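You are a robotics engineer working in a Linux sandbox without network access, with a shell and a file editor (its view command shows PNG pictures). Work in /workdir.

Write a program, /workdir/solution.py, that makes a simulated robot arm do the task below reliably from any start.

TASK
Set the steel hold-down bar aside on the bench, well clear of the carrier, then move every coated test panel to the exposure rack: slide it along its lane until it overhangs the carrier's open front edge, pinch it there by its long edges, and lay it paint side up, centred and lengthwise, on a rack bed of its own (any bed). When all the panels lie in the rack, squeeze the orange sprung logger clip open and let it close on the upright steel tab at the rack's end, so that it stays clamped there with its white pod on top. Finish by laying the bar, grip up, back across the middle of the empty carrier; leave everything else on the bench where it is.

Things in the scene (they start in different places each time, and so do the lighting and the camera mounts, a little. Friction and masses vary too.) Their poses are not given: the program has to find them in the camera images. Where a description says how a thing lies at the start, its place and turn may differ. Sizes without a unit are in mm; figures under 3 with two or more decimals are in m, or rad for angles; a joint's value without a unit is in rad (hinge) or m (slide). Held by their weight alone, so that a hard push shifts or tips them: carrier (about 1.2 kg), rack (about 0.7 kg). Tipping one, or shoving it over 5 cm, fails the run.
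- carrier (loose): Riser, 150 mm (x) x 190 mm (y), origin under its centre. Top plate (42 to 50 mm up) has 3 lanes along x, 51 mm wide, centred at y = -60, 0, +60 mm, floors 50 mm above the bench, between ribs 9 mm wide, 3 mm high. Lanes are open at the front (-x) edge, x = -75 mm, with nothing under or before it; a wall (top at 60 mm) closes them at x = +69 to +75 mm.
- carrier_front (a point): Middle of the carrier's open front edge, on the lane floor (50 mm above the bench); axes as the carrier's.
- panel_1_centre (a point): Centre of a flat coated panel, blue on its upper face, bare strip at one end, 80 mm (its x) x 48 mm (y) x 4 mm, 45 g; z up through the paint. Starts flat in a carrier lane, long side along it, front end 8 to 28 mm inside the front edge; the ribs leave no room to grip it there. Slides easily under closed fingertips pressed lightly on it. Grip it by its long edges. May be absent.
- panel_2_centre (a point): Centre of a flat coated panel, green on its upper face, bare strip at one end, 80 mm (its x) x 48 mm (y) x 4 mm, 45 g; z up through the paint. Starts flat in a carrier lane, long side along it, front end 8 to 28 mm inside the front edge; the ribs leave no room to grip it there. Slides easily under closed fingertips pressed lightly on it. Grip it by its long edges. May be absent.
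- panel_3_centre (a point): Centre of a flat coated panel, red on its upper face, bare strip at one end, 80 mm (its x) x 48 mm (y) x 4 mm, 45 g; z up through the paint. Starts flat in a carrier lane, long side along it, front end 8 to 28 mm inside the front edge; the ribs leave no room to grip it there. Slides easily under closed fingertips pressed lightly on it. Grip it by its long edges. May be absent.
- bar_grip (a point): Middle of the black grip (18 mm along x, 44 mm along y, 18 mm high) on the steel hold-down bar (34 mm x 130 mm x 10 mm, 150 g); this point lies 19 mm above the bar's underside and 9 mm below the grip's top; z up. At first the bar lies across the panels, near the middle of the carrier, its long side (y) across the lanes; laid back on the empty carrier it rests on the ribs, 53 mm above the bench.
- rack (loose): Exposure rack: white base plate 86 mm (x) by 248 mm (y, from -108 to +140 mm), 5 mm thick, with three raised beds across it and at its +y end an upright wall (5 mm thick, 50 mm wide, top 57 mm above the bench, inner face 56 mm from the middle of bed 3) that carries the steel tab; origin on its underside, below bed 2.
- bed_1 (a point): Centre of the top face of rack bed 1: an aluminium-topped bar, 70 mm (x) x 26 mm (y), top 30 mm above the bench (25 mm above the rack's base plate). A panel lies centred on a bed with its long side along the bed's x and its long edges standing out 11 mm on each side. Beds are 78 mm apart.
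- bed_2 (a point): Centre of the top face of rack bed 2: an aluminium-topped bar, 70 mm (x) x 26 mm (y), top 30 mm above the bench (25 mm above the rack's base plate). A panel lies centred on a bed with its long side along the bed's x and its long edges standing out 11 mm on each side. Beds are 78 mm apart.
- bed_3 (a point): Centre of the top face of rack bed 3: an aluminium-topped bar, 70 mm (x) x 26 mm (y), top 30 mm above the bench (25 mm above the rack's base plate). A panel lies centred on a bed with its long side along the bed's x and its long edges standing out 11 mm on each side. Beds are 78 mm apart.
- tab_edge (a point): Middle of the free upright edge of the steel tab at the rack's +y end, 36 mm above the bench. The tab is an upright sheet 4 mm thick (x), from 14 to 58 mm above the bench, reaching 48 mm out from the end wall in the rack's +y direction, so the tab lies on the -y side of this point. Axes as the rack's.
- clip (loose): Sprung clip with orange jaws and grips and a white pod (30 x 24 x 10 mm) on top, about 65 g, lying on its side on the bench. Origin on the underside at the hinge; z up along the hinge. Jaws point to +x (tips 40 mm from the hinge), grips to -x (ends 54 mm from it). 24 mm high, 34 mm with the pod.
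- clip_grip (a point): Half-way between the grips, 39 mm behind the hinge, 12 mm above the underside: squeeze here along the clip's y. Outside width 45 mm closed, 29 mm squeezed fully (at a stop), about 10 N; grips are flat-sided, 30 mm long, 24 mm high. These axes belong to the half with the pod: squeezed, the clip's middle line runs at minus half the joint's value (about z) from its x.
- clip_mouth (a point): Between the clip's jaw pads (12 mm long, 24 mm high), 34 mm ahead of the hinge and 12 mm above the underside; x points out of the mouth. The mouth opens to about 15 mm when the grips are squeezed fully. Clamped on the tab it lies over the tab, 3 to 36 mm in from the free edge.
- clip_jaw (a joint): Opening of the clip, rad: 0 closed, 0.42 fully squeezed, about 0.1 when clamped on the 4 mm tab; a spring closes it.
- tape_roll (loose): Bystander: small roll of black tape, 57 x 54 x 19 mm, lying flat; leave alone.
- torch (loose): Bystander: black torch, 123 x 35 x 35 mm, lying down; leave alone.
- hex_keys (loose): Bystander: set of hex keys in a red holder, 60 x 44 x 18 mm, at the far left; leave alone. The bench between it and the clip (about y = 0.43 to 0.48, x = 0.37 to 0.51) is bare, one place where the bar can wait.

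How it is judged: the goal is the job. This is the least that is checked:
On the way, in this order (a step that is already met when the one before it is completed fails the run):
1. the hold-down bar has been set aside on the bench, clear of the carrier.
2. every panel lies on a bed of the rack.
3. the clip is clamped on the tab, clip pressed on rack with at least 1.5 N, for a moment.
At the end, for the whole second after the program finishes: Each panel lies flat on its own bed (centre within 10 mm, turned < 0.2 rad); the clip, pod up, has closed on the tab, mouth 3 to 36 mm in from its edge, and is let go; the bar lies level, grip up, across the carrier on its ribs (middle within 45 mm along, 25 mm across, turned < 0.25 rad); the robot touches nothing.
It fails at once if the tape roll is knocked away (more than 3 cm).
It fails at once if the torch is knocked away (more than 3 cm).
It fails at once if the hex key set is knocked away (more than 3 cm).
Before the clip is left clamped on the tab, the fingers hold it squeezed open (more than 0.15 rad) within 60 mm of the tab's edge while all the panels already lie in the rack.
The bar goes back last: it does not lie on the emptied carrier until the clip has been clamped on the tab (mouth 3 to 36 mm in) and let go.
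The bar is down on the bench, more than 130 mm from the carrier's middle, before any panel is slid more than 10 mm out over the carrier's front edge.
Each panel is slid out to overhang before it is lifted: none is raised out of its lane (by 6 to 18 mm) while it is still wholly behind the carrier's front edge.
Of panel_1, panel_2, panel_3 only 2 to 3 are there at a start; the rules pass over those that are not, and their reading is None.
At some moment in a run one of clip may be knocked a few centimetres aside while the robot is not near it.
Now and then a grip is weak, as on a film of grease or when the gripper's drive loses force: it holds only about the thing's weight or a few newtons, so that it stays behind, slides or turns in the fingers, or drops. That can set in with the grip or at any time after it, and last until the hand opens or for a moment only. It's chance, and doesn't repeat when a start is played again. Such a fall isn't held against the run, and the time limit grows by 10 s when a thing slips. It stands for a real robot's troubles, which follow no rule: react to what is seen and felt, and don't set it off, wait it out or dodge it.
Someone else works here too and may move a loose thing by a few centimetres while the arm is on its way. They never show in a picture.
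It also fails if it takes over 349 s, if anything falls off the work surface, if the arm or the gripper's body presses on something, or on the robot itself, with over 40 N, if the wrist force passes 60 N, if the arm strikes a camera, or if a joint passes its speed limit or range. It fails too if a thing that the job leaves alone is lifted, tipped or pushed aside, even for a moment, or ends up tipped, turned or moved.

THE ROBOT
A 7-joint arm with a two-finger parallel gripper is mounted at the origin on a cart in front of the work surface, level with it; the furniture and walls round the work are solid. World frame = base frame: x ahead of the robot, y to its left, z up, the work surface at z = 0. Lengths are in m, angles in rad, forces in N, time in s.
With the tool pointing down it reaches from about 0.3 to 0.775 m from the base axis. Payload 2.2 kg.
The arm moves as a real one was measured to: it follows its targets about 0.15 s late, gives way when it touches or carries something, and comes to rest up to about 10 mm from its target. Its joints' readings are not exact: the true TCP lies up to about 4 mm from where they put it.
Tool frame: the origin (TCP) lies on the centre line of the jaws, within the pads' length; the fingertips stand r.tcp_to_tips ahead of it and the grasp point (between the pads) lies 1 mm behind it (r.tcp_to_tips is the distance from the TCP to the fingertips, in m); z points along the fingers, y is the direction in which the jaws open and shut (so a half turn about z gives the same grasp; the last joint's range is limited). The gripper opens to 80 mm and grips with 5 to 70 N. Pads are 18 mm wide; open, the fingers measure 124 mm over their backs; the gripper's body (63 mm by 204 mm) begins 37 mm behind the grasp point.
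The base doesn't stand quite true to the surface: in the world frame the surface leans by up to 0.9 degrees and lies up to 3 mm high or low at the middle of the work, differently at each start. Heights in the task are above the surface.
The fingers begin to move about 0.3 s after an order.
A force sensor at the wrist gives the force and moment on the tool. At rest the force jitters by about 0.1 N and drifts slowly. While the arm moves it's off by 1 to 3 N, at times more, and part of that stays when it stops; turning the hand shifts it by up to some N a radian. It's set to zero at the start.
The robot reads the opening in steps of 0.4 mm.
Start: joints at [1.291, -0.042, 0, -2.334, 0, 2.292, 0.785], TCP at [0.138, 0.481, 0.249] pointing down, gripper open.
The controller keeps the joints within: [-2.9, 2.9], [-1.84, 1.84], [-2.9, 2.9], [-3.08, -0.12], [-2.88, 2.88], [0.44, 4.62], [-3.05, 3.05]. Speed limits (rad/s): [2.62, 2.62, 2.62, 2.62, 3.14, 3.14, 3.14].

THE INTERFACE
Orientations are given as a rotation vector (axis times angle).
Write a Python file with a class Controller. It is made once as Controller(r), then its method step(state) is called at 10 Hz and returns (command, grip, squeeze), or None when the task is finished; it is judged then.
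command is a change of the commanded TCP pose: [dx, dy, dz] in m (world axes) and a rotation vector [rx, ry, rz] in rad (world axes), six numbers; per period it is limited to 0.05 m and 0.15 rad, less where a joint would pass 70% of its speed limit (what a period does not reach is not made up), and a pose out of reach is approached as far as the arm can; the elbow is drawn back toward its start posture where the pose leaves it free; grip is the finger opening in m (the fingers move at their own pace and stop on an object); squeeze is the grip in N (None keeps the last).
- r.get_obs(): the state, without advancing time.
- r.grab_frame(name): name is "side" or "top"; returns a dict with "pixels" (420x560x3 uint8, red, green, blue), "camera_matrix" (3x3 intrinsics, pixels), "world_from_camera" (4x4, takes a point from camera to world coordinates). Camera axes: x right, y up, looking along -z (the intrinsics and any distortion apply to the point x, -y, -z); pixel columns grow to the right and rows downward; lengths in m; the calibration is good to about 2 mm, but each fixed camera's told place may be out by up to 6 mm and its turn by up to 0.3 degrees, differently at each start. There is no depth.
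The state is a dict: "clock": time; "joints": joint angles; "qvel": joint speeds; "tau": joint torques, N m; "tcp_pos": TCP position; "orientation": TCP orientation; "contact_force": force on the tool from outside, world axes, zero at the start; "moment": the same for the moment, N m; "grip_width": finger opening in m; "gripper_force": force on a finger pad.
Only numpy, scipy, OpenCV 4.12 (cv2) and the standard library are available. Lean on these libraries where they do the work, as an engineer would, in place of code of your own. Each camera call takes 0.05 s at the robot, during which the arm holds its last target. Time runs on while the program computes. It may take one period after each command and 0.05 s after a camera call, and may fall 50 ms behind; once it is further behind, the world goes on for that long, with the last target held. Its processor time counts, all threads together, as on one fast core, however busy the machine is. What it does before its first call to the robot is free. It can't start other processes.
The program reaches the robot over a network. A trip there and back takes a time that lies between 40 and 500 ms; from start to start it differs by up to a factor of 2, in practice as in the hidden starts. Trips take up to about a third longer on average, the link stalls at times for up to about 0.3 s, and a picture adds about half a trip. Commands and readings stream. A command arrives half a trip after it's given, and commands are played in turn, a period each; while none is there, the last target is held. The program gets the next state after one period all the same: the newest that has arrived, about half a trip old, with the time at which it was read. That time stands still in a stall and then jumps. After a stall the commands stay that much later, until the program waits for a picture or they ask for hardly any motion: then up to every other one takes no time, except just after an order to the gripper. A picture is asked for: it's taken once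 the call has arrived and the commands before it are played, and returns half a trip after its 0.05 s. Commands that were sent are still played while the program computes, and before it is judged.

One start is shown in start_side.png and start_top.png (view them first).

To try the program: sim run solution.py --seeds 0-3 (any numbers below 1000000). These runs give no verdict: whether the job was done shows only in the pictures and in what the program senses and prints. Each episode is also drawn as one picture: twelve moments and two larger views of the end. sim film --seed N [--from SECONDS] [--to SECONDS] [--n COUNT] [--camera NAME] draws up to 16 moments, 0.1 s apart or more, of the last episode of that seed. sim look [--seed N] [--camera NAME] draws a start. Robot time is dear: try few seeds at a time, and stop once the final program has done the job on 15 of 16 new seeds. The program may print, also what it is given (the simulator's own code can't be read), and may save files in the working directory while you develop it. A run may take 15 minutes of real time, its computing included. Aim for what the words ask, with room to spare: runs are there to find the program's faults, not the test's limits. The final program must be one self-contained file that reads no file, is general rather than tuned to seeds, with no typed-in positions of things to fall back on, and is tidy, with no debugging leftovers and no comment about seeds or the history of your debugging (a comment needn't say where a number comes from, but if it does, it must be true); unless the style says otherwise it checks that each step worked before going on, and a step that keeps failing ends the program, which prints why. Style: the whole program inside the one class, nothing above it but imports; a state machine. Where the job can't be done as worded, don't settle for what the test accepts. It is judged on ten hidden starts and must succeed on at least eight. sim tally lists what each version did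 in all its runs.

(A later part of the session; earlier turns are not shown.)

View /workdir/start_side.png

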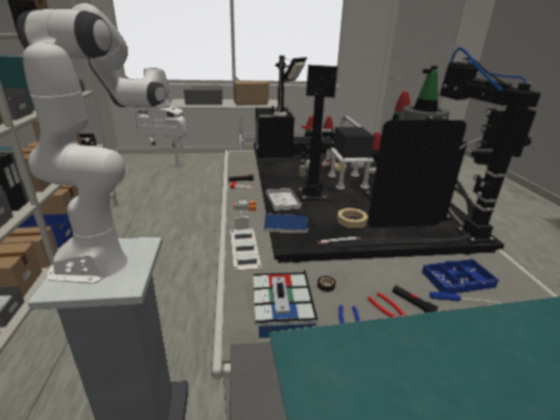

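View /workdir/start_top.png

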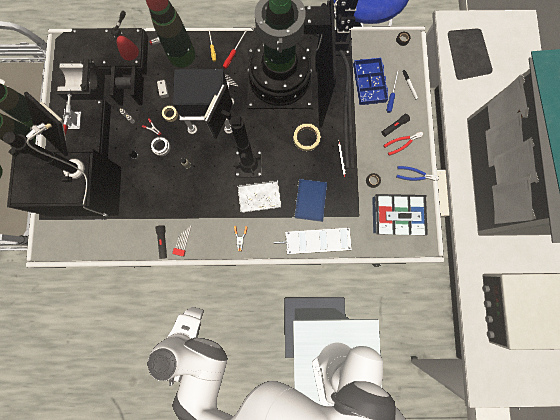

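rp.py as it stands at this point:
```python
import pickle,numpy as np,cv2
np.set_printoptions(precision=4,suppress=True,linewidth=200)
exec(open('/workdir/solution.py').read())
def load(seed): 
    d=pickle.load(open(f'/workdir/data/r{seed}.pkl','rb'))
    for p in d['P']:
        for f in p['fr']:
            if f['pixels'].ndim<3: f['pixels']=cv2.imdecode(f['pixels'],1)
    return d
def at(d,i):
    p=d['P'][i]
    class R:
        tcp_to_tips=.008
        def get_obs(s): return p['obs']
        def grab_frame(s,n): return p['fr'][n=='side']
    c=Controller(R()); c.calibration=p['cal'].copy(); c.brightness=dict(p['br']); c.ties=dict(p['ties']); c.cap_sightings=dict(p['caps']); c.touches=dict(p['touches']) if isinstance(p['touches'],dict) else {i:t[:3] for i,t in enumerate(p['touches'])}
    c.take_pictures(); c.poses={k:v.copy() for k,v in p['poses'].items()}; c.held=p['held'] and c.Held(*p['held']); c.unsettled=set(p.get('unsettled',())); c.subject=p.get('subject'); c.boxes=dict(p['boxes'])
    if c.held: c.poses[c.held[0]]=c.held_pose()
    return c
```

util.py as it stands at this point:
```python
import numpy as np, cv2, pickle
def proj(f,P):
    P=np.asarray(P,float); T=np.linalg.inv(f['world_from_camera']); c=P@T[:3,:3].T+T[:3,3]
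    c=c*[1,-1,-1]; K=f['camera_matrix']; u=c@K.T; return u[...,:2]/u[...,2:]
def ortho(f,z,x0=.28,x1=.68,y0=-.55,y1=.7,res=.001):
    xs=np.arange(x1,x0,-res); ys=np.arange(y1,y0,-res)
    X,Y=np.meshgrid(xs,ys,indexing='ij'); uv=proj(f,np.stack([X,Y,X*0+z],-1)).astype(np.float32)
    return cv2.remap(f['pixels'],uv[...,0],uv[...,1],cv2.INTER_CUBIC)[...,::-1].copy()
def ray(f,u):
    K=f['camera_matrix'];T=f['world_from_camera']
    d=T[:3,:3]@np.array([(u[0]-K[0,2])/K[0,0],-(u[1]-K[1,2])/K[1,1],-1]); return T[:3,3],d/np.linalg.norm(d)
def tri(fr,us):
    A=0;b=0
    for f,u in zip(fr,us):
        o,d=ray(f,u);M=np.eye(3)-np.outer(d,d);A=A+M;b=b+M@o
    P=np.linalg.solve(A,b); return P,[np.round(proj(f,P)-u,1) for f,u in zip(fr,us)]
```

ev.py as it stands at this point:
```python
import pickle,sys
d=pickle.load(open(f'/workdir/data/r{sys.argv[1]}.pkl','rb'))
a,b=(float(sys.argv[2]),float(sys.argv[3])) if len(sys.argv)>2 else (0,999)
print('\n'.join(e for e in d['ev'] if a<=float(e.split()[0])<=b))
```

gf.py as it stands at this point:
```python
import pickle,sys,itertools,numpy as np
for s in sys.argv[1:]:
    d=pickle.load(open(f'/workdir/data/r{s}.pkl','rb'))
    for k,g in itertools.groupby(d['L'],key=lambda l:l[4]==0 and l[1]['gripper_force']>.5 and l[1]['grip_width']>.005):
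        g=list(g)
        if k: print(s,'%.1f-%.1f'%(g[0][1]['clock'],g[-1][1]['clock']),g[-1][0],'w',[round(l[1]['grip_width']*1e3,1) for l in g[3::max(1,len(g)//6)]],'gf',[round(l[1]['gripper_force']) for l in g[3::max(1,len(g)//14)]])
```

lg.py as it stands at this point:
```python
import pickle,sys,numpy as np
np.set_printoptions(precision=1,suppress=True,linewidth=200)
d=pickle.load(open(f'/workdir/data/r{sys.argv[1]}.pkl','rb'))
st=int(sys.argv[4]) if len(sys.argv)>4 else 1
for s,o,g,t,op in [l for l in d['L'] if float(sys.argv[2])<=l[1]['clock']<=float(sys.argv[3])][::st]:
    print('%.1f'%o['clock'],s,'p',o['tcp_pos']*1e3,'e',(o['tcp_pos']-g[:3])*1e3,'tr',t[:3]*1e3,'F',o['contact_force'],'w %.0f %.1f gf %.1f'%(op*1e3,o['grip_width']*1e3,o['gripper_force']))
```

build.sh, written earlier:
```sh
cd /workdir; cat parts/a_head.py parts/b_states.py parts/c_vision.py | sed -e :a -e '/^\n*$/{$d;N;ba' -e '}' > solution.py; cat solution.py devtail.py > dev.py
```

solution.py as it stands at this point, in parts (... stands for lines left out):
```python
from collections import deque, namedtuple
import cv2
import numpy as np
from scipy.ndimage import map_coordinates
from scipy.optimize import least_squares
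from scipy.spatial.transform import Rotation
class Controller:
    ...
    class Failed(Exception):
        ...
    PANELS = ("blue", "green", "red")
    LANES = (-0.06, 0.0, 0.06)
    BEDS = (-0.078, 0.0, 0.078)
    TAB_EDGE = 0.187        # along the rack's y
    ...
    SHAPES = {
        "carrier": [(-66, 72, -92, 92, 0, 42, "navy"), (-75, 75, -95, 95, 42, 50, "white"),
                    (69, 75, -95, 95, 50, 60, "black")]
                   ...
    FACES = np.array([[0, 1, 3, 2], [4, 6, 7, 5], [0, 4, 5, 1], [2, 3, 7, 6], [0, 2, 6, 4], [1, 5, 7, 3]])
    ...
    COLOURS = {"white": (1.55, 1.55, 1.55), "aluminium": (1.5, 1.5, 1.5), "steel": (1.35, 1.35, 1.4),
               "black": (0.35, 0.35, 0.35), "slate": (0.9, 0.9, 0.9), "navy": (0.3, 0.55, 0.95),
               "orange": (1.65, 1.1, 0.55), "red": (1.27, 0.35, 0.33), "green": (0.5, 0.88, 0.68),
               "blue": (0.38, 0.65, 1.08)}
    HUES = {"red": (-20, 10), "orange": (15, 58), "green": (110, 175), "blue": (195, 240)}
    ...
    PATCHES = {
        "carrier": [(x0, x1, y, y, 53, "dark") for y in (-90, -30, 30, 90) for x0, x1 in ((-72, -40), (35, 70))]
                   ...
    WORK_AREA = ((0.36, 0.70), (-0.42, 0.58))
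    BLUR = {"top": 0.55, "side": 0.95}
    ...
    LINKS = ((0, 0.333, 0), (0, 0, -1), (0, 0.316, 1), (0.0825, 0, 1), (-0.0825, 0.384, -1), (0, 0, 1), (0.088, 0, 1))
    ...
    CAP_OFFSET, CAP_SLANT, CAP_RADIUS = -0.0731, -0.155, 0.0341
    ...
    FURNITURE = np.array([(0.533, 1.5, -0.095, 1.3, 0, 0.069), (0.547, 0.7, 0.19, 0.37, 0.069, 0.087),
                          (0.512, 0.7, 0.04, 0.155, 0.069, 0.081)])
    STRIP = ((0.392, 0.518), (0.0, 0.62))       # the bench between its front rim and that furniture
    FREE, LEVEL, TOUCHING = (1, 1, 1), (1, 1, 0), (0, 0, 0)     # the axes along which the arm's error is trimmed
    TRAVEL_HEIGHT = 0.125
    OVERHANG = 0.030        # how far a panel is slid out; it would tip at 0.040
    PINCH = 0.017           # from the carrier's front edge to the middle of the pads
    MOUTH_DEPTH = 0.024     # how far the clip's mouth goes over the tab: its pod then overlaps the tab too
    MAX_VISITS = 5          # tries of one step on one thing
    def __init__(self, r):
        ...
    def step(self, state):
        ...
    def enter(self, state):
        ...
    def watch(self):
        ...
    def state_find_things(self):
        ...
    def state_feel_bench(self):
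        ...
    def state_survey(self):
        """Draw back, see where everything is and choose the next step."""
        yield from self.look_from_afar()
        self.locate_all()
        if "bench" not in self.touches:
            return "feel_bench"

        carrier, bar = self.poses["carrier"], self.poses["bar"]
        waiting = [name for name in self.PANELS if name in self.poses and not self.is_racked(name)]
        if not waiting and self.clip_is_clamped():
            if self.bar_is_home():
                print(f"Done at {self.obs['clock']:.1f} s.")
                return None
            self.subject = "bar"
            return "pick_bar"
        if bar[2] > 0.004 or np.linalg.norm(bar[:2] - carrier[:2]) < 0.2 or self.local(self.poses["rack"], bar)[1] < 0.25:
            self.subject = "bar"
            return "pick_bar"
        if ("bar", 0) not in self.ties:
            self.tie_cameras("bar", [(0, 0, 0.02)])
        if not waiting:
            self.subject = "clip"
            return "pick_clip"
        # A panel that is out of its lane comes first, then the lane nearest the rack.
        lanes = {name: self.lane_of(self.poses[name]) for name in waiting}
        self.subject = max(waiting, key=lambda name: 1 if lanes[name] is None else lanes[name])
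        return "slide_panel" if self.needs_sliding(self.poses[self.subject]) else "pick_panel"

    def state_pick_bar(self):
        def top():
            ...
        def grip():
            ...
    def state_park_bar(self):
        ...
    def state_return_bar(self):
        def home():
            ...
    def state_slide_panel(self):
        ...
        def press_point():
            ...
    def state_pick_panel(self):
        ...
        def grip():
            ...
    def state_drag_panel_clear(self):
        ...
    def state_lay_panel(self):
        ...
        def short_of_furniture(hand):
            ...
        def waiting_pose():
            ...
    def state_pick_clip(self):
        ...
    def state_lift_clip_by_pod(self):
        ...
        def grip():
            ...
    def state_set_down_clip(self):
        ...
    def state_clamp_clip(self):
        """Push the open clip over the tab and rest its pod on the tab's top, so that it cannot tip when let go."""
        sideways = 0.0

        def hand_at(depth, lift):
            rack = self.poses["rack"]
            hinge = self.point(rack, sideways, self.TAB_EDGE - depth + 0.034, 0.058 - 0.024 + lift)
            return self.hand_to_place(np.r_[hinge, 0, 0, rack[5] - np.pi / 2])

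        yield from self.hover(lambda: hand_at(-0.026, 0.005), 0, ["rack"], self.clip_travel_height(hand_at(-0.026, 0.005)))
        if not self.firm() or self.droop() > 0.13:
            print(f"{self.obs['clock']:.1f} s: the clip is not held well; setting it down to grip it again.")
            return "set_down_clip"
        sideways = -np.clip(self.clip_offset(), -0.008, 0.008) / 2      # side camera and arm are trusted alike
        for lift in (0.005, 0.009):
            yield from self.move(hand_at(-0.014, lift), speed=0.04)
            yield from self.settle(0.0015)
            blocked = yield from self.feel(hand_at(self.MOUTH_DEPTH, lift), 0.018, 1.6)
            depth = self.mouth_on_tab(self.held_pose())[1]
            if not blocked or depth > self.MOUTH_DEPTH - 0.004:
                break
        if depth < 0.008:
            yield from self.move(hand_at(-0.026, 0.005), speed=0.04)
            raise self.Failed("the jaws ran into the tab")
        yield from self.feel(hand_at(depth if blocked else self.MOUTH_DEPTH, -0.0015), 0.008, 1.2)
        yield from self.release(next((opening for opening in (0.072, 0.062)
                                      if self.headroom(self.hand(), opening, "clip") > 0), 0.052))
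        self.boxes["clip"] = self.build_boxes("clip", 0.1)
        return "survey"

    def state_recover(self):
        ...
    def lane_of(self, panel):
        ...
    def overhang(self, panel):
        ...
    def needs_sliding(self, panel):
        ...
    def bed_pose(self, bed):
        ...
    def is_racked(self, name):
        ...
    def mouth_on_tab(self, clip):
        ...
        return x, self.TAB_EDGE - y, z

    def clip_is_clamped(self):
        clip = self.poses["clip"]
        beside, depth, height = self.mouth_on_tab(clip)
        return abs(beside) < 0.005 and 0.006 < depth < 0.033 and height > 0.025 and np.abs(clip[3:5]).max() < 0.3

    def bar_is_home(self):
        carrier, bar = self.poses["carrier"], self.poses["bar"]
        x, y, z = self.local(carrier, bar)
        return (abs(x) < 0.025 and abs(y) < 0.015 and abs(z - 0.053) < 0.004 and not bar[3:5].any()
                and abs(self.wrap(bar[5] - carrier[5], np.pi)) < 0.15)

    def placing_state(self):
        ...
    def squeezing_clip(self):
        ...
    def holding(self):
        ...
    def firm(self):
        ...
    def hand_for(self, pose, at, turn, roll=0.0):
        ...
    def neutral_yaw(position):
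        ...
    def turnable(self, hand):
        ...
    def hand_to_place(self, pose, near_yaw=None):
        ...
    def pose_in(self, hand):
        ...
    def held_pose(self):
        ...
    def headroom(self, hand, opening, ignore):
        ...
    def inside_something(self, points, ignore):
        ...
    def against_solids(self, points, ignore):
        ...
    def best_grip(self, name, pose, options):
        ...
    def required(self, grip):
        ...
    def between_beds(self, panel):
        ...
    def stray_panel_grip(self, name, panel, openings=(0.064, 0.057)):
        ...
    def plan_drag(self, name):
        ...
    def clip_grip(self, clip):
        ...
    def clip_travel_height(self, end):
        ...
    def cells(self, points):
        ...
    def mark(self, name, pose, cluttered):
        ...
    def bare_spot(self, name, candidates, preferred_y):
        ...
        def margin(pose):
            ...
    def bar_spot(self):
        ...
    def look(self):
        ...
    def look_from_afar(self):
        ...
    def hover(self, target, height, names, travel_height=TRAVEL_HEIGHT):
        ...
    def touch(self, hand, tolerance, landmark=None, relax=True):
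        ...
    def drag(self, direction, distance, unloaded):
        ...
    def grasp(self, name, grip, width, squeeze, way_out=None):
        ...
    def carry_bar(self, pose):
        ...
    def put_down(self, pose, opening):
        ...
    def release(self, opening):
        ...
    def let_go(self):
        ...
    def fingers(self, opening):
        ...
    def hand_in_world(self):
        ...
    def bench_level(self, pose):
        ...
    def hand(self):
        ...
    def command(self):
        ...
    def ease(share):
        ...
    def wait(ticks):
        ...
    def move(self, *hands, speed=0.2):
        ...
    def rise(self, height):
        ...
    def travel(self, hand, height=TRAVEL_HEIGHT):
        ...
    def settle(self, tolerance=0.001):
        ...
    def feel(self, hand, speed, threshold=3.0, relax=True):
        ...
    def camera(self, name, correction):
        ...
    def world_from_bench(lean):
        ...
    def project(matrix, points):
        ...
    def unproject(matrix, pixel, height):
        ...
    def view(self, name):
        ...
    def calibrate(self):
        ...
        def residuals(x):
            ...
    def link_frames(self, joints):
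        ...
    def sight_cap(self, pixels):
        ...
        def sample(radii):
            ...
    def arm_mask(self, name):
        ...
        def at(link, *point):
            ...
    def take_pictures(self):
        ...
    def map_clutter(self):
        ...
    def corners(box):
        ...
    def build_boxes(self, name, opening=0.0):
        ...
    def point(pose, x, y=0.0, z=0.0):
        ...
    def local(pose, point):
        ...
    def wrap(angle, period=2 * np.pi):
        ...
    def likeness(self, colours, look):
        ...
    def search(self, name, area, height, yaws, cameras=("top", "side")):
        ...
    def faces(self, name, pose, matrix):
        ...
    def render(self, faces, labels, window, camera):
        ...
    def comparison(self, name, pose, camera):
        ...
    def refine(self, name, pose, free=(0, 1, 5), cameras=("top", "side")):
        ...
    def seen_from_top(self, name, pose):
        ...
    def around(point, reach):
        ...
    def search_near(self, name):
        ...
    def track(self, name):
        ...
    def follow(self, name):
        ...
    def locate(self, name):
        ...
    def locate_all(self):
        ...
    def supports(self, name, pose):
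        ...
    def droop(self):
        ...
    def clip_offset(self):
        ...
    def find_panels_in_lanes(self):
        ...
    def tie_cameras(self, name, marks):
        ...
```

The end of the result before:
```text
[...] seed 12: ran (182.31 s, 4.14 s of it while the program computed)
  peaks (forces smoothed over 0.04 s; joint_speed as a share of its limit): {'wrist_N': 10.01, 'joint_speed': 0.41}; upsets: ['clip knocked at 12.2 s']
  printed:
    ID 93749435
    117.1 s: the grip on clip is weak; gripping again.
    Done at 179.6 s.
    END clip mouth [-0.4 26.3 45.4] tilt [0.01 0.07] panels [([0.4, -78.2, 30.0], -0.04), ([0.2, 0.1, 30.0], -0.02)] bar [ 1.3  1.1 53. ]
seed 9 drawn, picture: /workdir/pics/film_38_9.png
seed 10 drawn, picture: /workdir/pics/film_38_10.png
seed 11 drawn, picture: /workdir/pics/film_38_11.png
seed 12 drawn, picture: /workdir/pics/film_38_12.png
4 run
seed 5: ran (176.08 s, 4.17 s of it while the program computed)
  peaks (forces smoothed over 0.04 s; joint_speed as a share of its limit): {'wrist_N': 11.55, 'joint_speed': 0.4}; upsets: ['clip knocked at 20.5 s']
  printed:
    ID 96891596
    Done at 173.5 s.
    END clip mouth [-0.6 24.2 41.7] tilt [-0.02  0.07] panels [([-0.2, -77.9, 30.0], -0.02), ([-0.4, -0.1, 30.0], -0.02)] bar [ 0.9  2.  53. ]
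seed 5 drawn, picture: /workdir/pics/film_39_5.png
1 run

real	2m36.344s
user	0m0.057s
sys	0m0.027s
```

```bash
cd /workdir; cat > chk.py <<'E'
import sys
from rp import *
import util
rows=[]
for s in sys.argv[1:]:
    d=load(s); a,b=d['P'][0],d['P'][-1]
    A,B=[util.ortho(p['fr'][0],.01,x0=.35,x1=.78,y0=-.45,y1=.75,res=.0016) for p in (a,b)]
    D=np.clip(cv2.GaussianBlur(cv2.absdiff(A,B),(0,0),1).astype(int)*3,0,255).astype(np.uint8)
    cv2.putText(B,s,(5,25),0,.8,(0,255,255),2); rows.append(np.hstack([B,D]))
    P=[p for p in d['P'] if p['state']=='survey'][0]['poses']
    print(s,'shift since first survey',{n:((b['poses'][n]-P[n])[[0,1,5]]*1e3).round(1).tolist() for n in ('rack','carrier')})
cv2.imwrite('z1.png',np.vstack(rows))
E
python3 chk.py 5 9 10 11 12; python3 ev.py 12 | grep 'grasp\|LOC'; python3 gf.py 9 10 12 | grep -v 'gf \[4[05], 4[05], 4[05], 4[05], 4[05], 4[05], 4[05], 4[05], 4[05], 4[05], 4[05], 4[05], 4[05], 4[05]'; wc solution.py; awk 'length>120' solution.py | wc -l; sed -n 1,150p solution.py
```

View /workdir/z1.png

```text
5 shift since first survey {'rack': [-0.5, -0.5, 10.2], 'carrier': [-0.1, -0.3, 3.3]}
9 shift since first survey {'rack': [-0.3, 0.3, 8.7], 'carrier': [-0.4, 0.9, -1.5]}
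10 shift since first survey {'rack': [0.3, -1.3, 12.1], 'carrier': [0.4, -0.6, 0.8]}
11 shift since first survey {'rack': [-0.7, 0.1, 4.0], 'carrier': [-0.2, 0.4, -0.9]}
12 shift since first survey {'rack': [0.0, -0.4, 2.4], 'carrier': [-0.6, 0.0, 1.9]}
21.8    grasp bar [ 0.561 -0.267  0.075  0.     0.     1.278] [0.    0.    0.021] 0.038
41.9    LOC bar [ 0.4453  0.5083  0.      0.      0.     -1.3136] 
56.2    grasp red [ 0.492 -0.193  0.053  0.     0.    -0.25 ] [-0.025  0.     0.003] 0.068
75.4    LOC red [0.4607 0.0921 0.03   0.     0.     0.0696] ('rack-local', array([ 0.4, -0.2, 30. ]))
88.2    grasp blue [ 0.462 -0.31   0.053  0.     0.    -0.25 ] [-0.026  0.     0.003] 0.068
106.8    LOC blue [0.468  0.0141 0.03   0.     0.     0.0569] ('rack-local', array([  0.4, -78.1,  30. ]))
112.9    grasp clip [ 0.478  0.429  0.034  0.     0.    -0.618] [0.001 0.    0.034] 0.05
131.2    LOC clip [0.4353 0.4024 0.     0.     0.     3.1269] 
134.9    grasp clip [ 0.474  0.402  0.018  0.     0.    -0.015] [-0.039  0.     0.018] 0.062
155.2    LOC clip [ 0.4422  0.2867  0.0357  0.0055  0.0767 -1.4841] ('mouth', array([-0.5, 26.2, 45.1]))
159.5    grasp bar [0.446 0.508 0.021 0.    0.    0.257] [0.    0.    0.021] 0.038
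179.6    LOC bar [ 0.5677 -0.2733  0.053   0.      0.     -0.255 ] 
9 63.3-72.5 lay_panel w [47.2, 47.2, 47.2, 47.2, 47.2, 48.0] gf [40, 40, 40, 40, 40, 40, 40, 40, 40, 40, 40, 40, 40, 5, 5, 5]
9 117.0-127.9 clamp_clip w [27.2, 27.2, 27.2, 27.2, 27.2, 27.2] gf [28, 28, 28, 28, 28, 28, 28, 28, 28, 28, 28, 28, 28, 28, 28]
9 141.9-142.2 pick_bar w [17.8] gf [10]
10 121.5-131.2 clamp_clip w [27.6, 27.6, 27.6, 27.6, 27.6, 27.6] gf [27, 27, 27, 27, 27, 27, 27, 27, 27, 27, 27, 27, 27, 27, 27]
10 144.7-148.2 pick_bar w [17.8, 17.8, 17.8, 17.8, 17.8, 17.8] gf [45, 45, 45, 45, 15, 11, 11, 11, 11, 11, 11, 11, 11, 11, 11, 11, 11]
12 116.6-117.0 lift_clip_by_pod w [29.9, 29.9] gf [5, 4]
12 118.7-125.8 set_down_clip w [29.5, 29.5, 29.5, 29.5, 29.5, 29.5] gf [30, 30, 30, 30, 30, 30, 30, 30, 30, 30, 30, 30, 30, 30]
12 138.6-149.6 clamp_clip w [27.2, 27.2, 27.2, 27.2, 27.2, 27.2] gf [28, 28, 28, 28, 28, 28, 28, 28, 28, 28, 28, 28, 28, 28, 28]
 1335  8781 74795 solution.py
25
from collections import deque, namedtuple

import cv2
import numpy as np
from scipy.ndimage import map_coordinates
from scipy.optimize import least_squares
from scipy.spatial.transform import Rotation


class Controller:
    """Moves the test panels from the carrier to the rack, clamps the clip on, puts the bar back.

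    A state machine: each state_* method is a generator that yields once per control period and
    returns the name of the next state. Things are found by fitting box models to the pictures.
    A thing's pose is (x, y, height above the bench, roll, pitch, yaw).
    """

    class Failed(Exception):
        """A step did not work; the argument says why."""

    # A grip: the hand's pose, the point in the thing's frame, the hand's turn about the thing's z, the opening before.
    Grip = namedtuple("Grip", "hand at turn opening")
    Held = namedtuple("Held", "name at turn width")

    PANELS = ("blue", "green", "red")
    LANES = (-0.06, 0.0, 0.06)
    BEDS = (-0.078, 0.0, 0.078)
    TAB_EDGE = 0.187        # along the rack's y

    # Boxes of each thing in mm: x0, x1, y0, y1, z0, z1, material and, optionally, a turn about z.
    SHAPES = {
        "carrier": [(-66, 72, -92, 92, 0, 42, "navy"), (-75, 75, -95, 95, 42, 50, "white"),
                    (69, 75, -95, 95, 50, 60, "black")]
                   + [(-75, 69, y - 4.5, y + 4.5, 50, 53, "black") for y in (-90, -30, 30, 90)],
        "rack": [(-43, 43, -108, 140, 0, 5, "white"), (-25, 25, 134, 139, 5, 57, "steel"),
                 (-2, 2, 139, 187, 14, 58, "steel")]
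                + [(-30, 30, y - 5, y + 5, 5, 27, "slate") for y in (-78, 0, 78)]
                + [(-35, 35, y - 13, y + 13, 27, 30, "aluminium") for y in (-78, 0, 78)],
        "bar": [(-17, 17, -65, 65, 0, 10, "steel"), (-9, 9, -22, 22, 10, 28, "black")],
        "clip": [(-56, -27, 7, 14.5, 0, 24, "orange", -0.21), (-56, -27, -14.5, -7, 0, 24, "orange", 0.21),
                 (-28, -5, -1, 2, 0, 24, "steel", -0.55), (-28, -5, -2, 1, 0, 24, "steel", 0.55),
                 (-5, 28, -9, -6, 0, 24, "steel", 0.08), (-5, 28, 6, 9, 0, 24, "steel", -0.08),
                 (28, 40, -5.5, 0, 0, 24, "orange"), (28, 40, 0, 5.5, 0, 24, "orange"),
                 (-14, 16, -12, 12, 24, 34, "white")],
        **{paint: [(-40, -22, -24, 24, 0, 4, "aluminium"), (-22, 40, -24, 24, 0, 4, paint)]
           for paint in PANELS},
    }
    FACES = np.array([[0, 1, 3, 2], [4, 6, 7, 5], [0, 4, 5, 1], [2, 3, 7, 6], [0, 2, 6, 4], [1, 5, 7, 3]])
    # Rough colour of an upward face, as a multiple of the bench's brightness.
    COLOURS = {"white": (1.55, 1.55, 1.55), "aluminium": (1.5, 1.5, 1.5), "steel": (1.35, 1.35, 1.4),
               "black": (0.35, 0.35, 0.35), "slate": (0.9, 0.9, 0.9), "navy": (0.3, 0.55, 0.95),
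               "orange": (1.65, 1.1, 0.55), "red": (1.27, 0.35, 0.33), "green": (0.5, 0.88, 0.68),
               "blue": (0.38, 0.65, 1.08)}
    HUES = {"red": (-20, 10), "orange": (15, 58), "green": (110, 175), "blue": (195, 240)}
    # Patches by which a thing is recognised, in mm: x0, x1, y0, y1, z, look ("-": anything but).
    PATCHES = {
        "carrier": [(x0, x1, y, y, 53, "dark") for y in (-90, -30, 30, 90) for x0, x1 in ((-72, -40), (35, 70))]
                   + [(44, 62, y - 18, y + 18, 53, "light") for y in (-60, 0, 60)]
                   + [(72, 72, -85, 85, 60, "dark"), (-92, -84, -90, 90, 53, "-dark")],
        "rack": [(-38, 38, y0, y1, 5, "light") for y0, y1 in ((-44, -34), (34, 44), (108, 122))]
                + [(x, x, -100, 130, 5, "light") for x in (-39, 39)]
                + [(x, x, -100, 130, 5, "-light") for x in (-50, 50)]
                + [(-38, 38, -120, -116, 5, "-light"), (12, 38, 148, 160, 5, "-light"),
                   (-38, -12, 148, 160, 5, "-light")],
        "bar": [(-6, 6, y0, y1, 28, "dark") for y0, y1 in ((-19, -8), (-6, 6), (8, 19))]
               + [(x, x, y0, y1, 10, "light") for x in (-12, 12) for y0, y1 in ((-60, -32), (32, 60))]
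               + [(-6, 6, y, y, 28, "-dark") for y in (-34, 34)],
        "clip": [(-49, -40, 18, 20, 24, "orange"), (-49, -40, -20, -18, 24, "orange"),
                 (-35, -26, 15, 17, 24, "orange"), (-35, -26, -17, -15, 24, "orange"),
                 (32, 37, -3, 3, 24, "orange"), (-10, 10, -8, 8, 34, "light")],
        **{paint: [(x0, x1, y0, y1, 4, paint) for x0, x1 in ((-17, 6), (12, 35)) for y0, y1 in ((-19, -5), (5, 19))]
                  + [(-15, 35, y, y, 4, "-" + paint) for y in (-31, 31)]
                  + [(47, 47, -20, 20, 4, "-" + paint), (-36, -28, -18, 18, 4, "light")]
           for paint in PANELS},
    }
    WORK_AREA = ((0.36, 0.70), (-0.42, 0.58))
    BLUR = {"top": 0.55, "side": 0.95}

    # The arm's links (modified Denavit-Hartenberg: a, d, twist in quarter turns).
    LINKS = ((0, 0.333, 0), (0, 0, -1), (0, 0.316, 1), (0.0825, 0, 1), (-0.0825, 0.384, -1), (0, 0, 1), (0.088, 0, 1))
    # The dark, slanted disc that caps the last joint: the top camera's calibration mark.
    CAP_OFFSET, CAP_SLANT, CAP_RADIUS = -0.0731, -0.155, 0.0341

    # Built-in furniture behind the work strip that the hand must clear: x0, x1, y0, y1, z0, z1.
    FURNITURE = np.array([(0.533, 1.5, -0.095, 1.3, 0, 0.069), (0.547, 0.7, 0.19, 0.37, 0.069, 0.087),
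                          (0.512, 0.7, 0.04, 0.155, 0.069, 0.081)])
    STRIP = ((0.392, 0.518), (0.0, 0.62))       # the bench between its front rim and that furniture

    FREE, LEVEL, TOUCHING = (1, 1, 1), (1, 1, 0), (0, 0, 0)     # the axes along which the arm's error is trimmed
    TRAVEL_HEIGHT = 0.125
    OVERHANG = 0.030        # how far a panel is slid out; it would tip at 0.040
    PINCH = 0.017           # from the carrier's front edge to the middle of the pads
    MOUTH_DEPTH = 0.024     # how far the clip's mouth goes over the tab: its pod then overlaps the tab too
    MAX_VISITS = 5          # tries of one step on one thing

    def __init__(self, r):
        self.robot = r
        self.obs = r.get_obs()
        self.boxes = {name: self.build_boxes(name) for name in self.SHAPES}
        self.blocks = {name: np.stack([boxes.min(1), boxes.max(1)], -1).reshape(-1, 6)
                       for name, boxes in self.boxes.items()}

        self.told, self.pictures, self.brightness, self.unhidden = {}, {}, {}, {}
        self.calibration = np.zeros(15)     # top camera (6), side camera (6), bench height and slopes (3)
        self.cap_sightings, self.ties, self.touches = {}, {}, {}
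        self.poses, self.layer, self.clutter = {}, {}, None

        self.sent = self.obs["tcp_pos"].copy(), Rotation.from_rotvec(self.obs["orientation"])
        self.goal = self.hand_in_world()
        self.trim = np.zeros(6)
        self.recent_goals, self.recent_trims = deque(maxlen=6), deque(maxlen=5)
        self.trimming = self.FREE
        self.opening, self.squeeze = 0.08, 20.0

        self.held = None
        self.subject = None     # the thing being worked on
        self.unsettled = set()  # things that were let go and have not been seen since
        self.visits = {}
        self.state = "find_things"
        self.activity = self.state_find_things()

    def step(self, state):
        self.obs = state
        while self.state is not None:
            try:
                self.watch()
                next(self.activity)
                return self.command(), self.opening, self.squeeze
            except StopIteration as finished:
                self.enter(finished.value)
            except self.Failed as failure:
                print(f"{state['clock']:.1f} s, {self.state} ({self.subject}): {failure}")
                self.enter("recover")
        return None

    def enter(self, state):
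        """Switch to a state; None ends the program, as does a step that keeps failing."""
        step = state, self.subject
        self.visits[step] = self.visits.get(step, 0) + 1
        if state != "survey" and self.visits[step] > self.MAX_VISITS * (2 if state == "recover" else 1):
            print(f"Giving up: {self.state if state == 'recover' else state} keeps failing ({self.subject}).")
            state = None
        self.state = state
        if state:
            self.activity = getattr(self, "state_" + state)()

    def watch(self):
        """Break off the current state on a collision or when the held thing is gone."""
        if self.state == "recover":
            return
```

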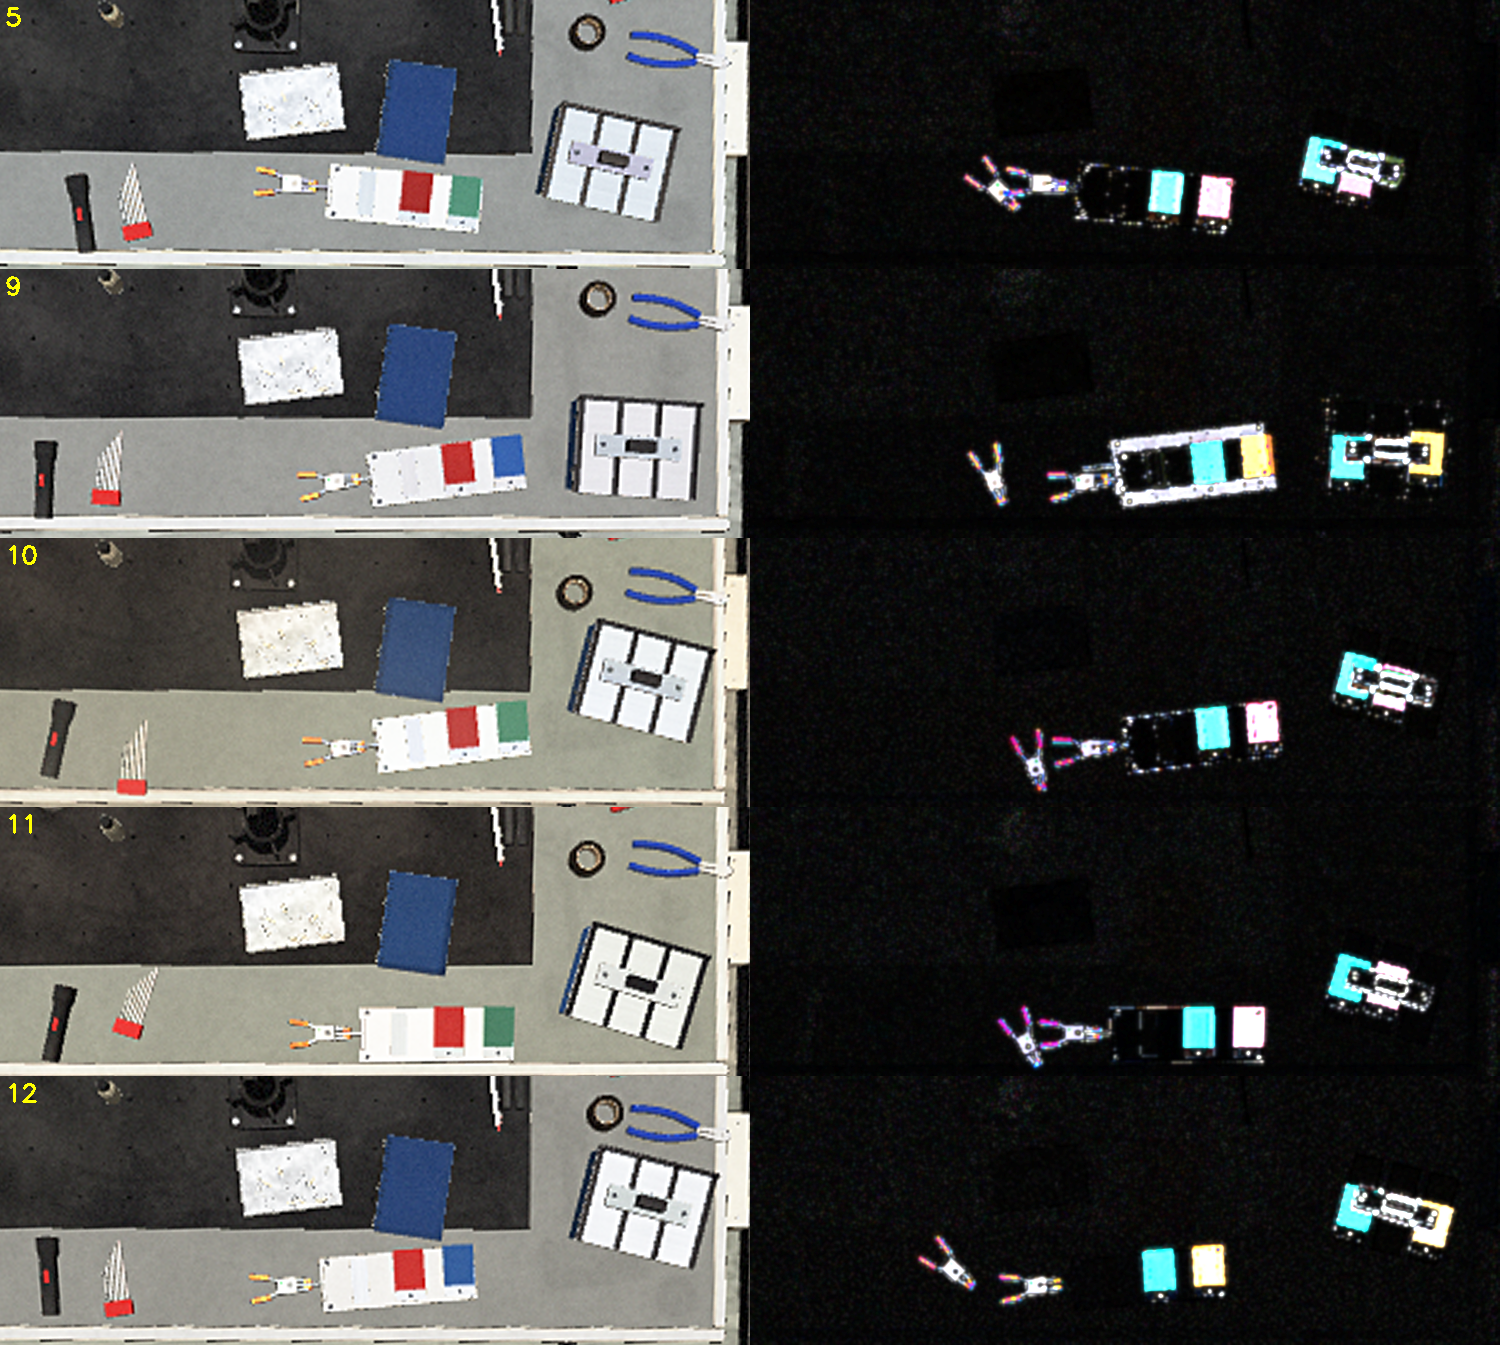

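```bash
cd /workdir; python3 lg.py 9 69.6 72.8 2; python3 - <<'E'
b=open('parts/b_states.py').read()
def rep(a,c):
    global b
    assert a in b,a
    b=b.replace(a,c)
rep('''            if not blocked or depth > self.MOUTH_DEPTH - 0.004:
                break
        if depth < 0.008:
''','''            snapped_on = not self.firm() and depth > -0.004     # drawing it back now would drag the rack
            if snapped_on or not blocked or depth > self.MOUTH_DEPTH - 0.004:
                break
        if depth < 0.008 and not snapped_on:
''')
rep('''        yield from self.hover(lambda: hand_at(-0.026, 0.005), 0, ["rack"], self.clip_travel_height(hand_at(-0.026, 0.005)))
''','''        def ready():
            return hand_at(-0.026, 0.005)

        yield from self.hover(ready, 0, ["rack"], self.clip_travel_height(ready()))
''')
rep("self.move(hand_at(-0.026, 0.005), speed","self.move(ready(), speed")
rep('''        if bar[2] > 0.004 or np.linalg.norm(bar[:2] - carrier[:2]) < 0.2 or self.local(self.poses["rack"], bar)[1] < 0.25:
''','''        if not self.bar_is_aside():
''')
rep('''        carrier, bar = self.poses["carrier"], self.poses["bar"]
        waiting =''','''        waiting =''')
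rep('''    def bar_is_home(self):''','''    def bar_is_aside(self):
        """Whether the bar is down on the bench, well clear of the carrier and of the tab."""
        bar = self.poses["bar"]
        return (bar[2] < 0.004 and np.linalg.norm((bar - self.poses["carrier"])[:2]) > 0.2
                and self.local(self.poses["rack"], bar)[1] > self.TAB_EDGE + 0.065)

    def bar_is_home(self):''')
open('parts/b_states.py','w').write(b)
E
bash build.sh; awk 'length>120 {print FILENAME":"FNR": "$0}' parts/*.py; python3 -m pyflakes solution.py 2>&1 | head
```

```text
69.6 lay_panel p [428.7  14.3  64.2] e [-2.  -0.3 20.3] tr [ 5.7 -0.7 -1.6] F [-0.4 -1.3 -0.3] w 0 47.2 gf 40.0
69.8 lay_panel p [428.2  14.4  55.7] e [-2.6 -0.2 11.8] tr [ 6.5 -0.6 -1.4] F [-1.9 -0.4 -1.2] w 0 47.2 gf 40.0
70.0 lay_panel p [429.1  14.4  47.6] e [-1.7 -0.2  3.7] tr [ 6.9 -0.6 -1.5] F [-1.7 -0.8 -0.5] w 0 47.2 gf 40.0
70.2 lay_panel p [431.   14.4  44.7] e [ 0.2 -0.1  2. ] tr [ 6.4 -0.6 -2. ] F [-0.9 -1.  -0.6] w 0 47.2 gf 40.0
70.4 lay_panel p [432.   14.5  45.2] e [ 1.3 -0.1  4.8] tr [ 5.8 -0.6 -2. ] F [-1.2 -1.1 -0.5] w 0 47.2 gf 40.0
70.6 lay_panel p [431.8  14.4  44.7] e [ 1.1 -0.1  6.7] tr [ 5.7 -0.5 -2. ] F [-0.8 -0.7 -0.5] w 0 47.2 gf 40.0
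70.8 lay_panel p [431.2  14.4  42.4] e [ 0.4 -0.2  6.7] tr [ 5.7 -0.4 -2. ] F [-1.2 -0.7  0.1] w 0 47.2 gf 40.0
71.0 lay_panel p [431.6  14.4  41.2] e [ 0.8 -0.2  7.8] tr [ 5.3 -0.4 -2. ] F [-1.1 -0.5  0.9] w 0 47.2 gf 40.0
71.2 lay_panel p [431.9  14.5  40.1] e [ 1.1 -0.1  6.7] tr [ 4.9 -0.4 -2. ] F [-1.4 -1.4  2.5] w 0 47.2 gf 40.0
71.4 lay_panel p [431.9  14.5  39. ] e [ 1.2 -0.1  0.5] tr [ 4.9 -0.4 -2. ] F [-1.5 -1.   3.7] w 0 47.2 gf 40.0
71.6 lay_panel p [430.9  14.4  37.3] e [ 0.1 -0.1 -1.2] tr [ 4.9 -0.4 -2. ] F [-1.3 -0.7 -0.4] w 0 48.0 gf 5.0
71.8 lay_panel p [431.7  14.4  37.4] e [ 0.9 -0.1  0.3] tr [ 4.5 -0.3 -2. ] F [-1.1 -1.  -0.8] w 0 48.0 gf 5.0
72.0 lay_panel p [431.8  14.3  37.5] e [ 1.1 -0.3  3.2] tr [ 4.  -0.2 -2. ] F [-1.1 -0.8 -0.7] w 0 48.0 gf 5.0
72.2 lay_panel p [431.8  14.4  37.5] e [ 1.1 -0.2  4.6] tr [ 3.9 -0.2 -2. ] F [-1.2 -0.9 -0.6] w 0 48.0 gf 5.0
72.4 lay_panel p [431.3  14.7  36.7] e [0.5 0.1 3.8] tr [ 3.7 -0.3 -2. ] F [-1.3 -0.9  0.4] w 0 48.0 gf 5.0
72.6 lay_panel p [430.2  14.9  35.1] e [-0.6  0.4  2.2] tr [ 3.9 -0.4 -2. ] F [-1.2 -1.1 -0.2] w 58 48.0 gf 5.0
72.8 lay_panel p [430.1  14.9  34.9] e [-0.7  0.3  2. ] tr [ 3.9 -0.4 -2. ] F [-1.1 -0.8 -0.4] w 58 48.0 gf 5.0
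parts/b_states.py:201:         spots = [spot for spot in spots if self.headroom(self.hand_for(spot, (-0.039, 0, 0.02), np.pi), 0.076, "clip") > 0]
parts/b_states.py:275:         """Where a panel belongs on a bed: centred, unless the rack stands so far back that it would meet the furniture."""
parts/b_states.py:387:         """The first of some grips (point, turn, opening, roll) that the hand has room for, either way round, or None."""
parts/b_states.py:418:         outline = self.point(panel, *np.transpose([(x, y, 0.003) for x in np.linspace(-0.038, 0.038, 7) for y in (-0.022, 0, 0.022)]))
parts/b_states.py:419:         presses = [self.hand_for(np.r_[self.point(panel, x, y, 0.004), 0, 0, yaw], (0, 0, self.robot.tcp_to_tips), 0, roll)
parts/b_states.py:435:                         if all(self.headroom(hand + np.r_[way * distance * share, 0, 0, 0], 0.002, name) > 0 for share in (0.5, 1)):
parts/b_states.py:456:         outline = np.vstack([self.point(self.pose_in(hand), [0.04, 0.04, -0.05, -0.05], [-0.012, 0.012, -0.04, 0.04], [0] * 4)
parts/b_states.py:459:         return self.held.at[2] + (0.07 if ((y < 0.15) | ((y < self.TAB_EDGE + 0.01) & (abs(x) < 0.04))).any() else 0.038)
parts/b_states.py:477:         footprint = np.array([(x, y, 0) for x in np.linspace(low[0], high[0], 9) for y in np.linspace(low[1], high[1], 9)])
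parts/b_states.py:480:             return map_coordinates(distance, self.cells(self.point(pose, *footprint.T)).T, order=1, mode="nearest").min()
parts/b_states.py:482:         spot = max(candidates, key=lambda pose: min(margin(pose), 0.04) - 0.04 * abs(pose[1] - preferred_y), default=None)
parts/b_states.py:545:             raise self.Failed(f"the fingertips met something {1000 * (self.hand()[2] - hand[2]):.0f} mm off the expected height")
parts/b_states.py:586:                 # The jaws centre the thing and, if they close fully, square it up; along the pads it stays where it was.
parts/b_states.py:687:             error = np.r_[min((position - self.obs["tcp_pos"] for position, _ in self.recent_goals), key=np.linalg.norm),
parts/b_states.py:688:                           min(((rotation * actual).as_rotvec() for _, rotation in self.recent_goals), key=np.linalg.norm)]
parts/b_states.py:735:         if np.linalg.norm(hand[:2] - start[:2]) > (0.04 if self.held is None else 0.02) or abs(hand[5] - start[5]) > 0.5:
parts/c_vision.py:104:                     (-0.011, 0.011, half, half + 0.02, -0.04, 0.008), (-0.011, 0.011, -half - 0.02, -half, -0.04, 0.008)):
parts/c_vision.py:131:         cells = np.stack(np.meshgrid(*(np.arange(*span, 0.002) for span in self.STRIP), 0.01, indexing="ij"), -1)[:, :, 0]
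parts/c_vision.py:176:         """The best level pose of a thing in an area, and its score; each spot is read from the first camera that sees it."""
parts/c_vision.py:198:         on_bench = (xs[border:-border, None] < self.FURNITURE[0, 0] - 0.01) | (ys[border:-border] < self.FURNITURE[0, 2])
parts/c_vision.py:262:         expected = np.array([np.multiply(self.COLOURS[material], 1 if upward else 0.55) for _, material, upward in labels])
parts/c_vision.py:300:         return map_coordinates(self.unhidden["top"], self.project(self.view("top"), corners).T[::-1], order=0).mean() > 0.7
parts/c_vision.py:316:         stayed = self.search(name, self.around(old, 0.005), old[2], old[5] + np.array([-0.08, 0, 0.08]))[0] > 0.85 * score
```

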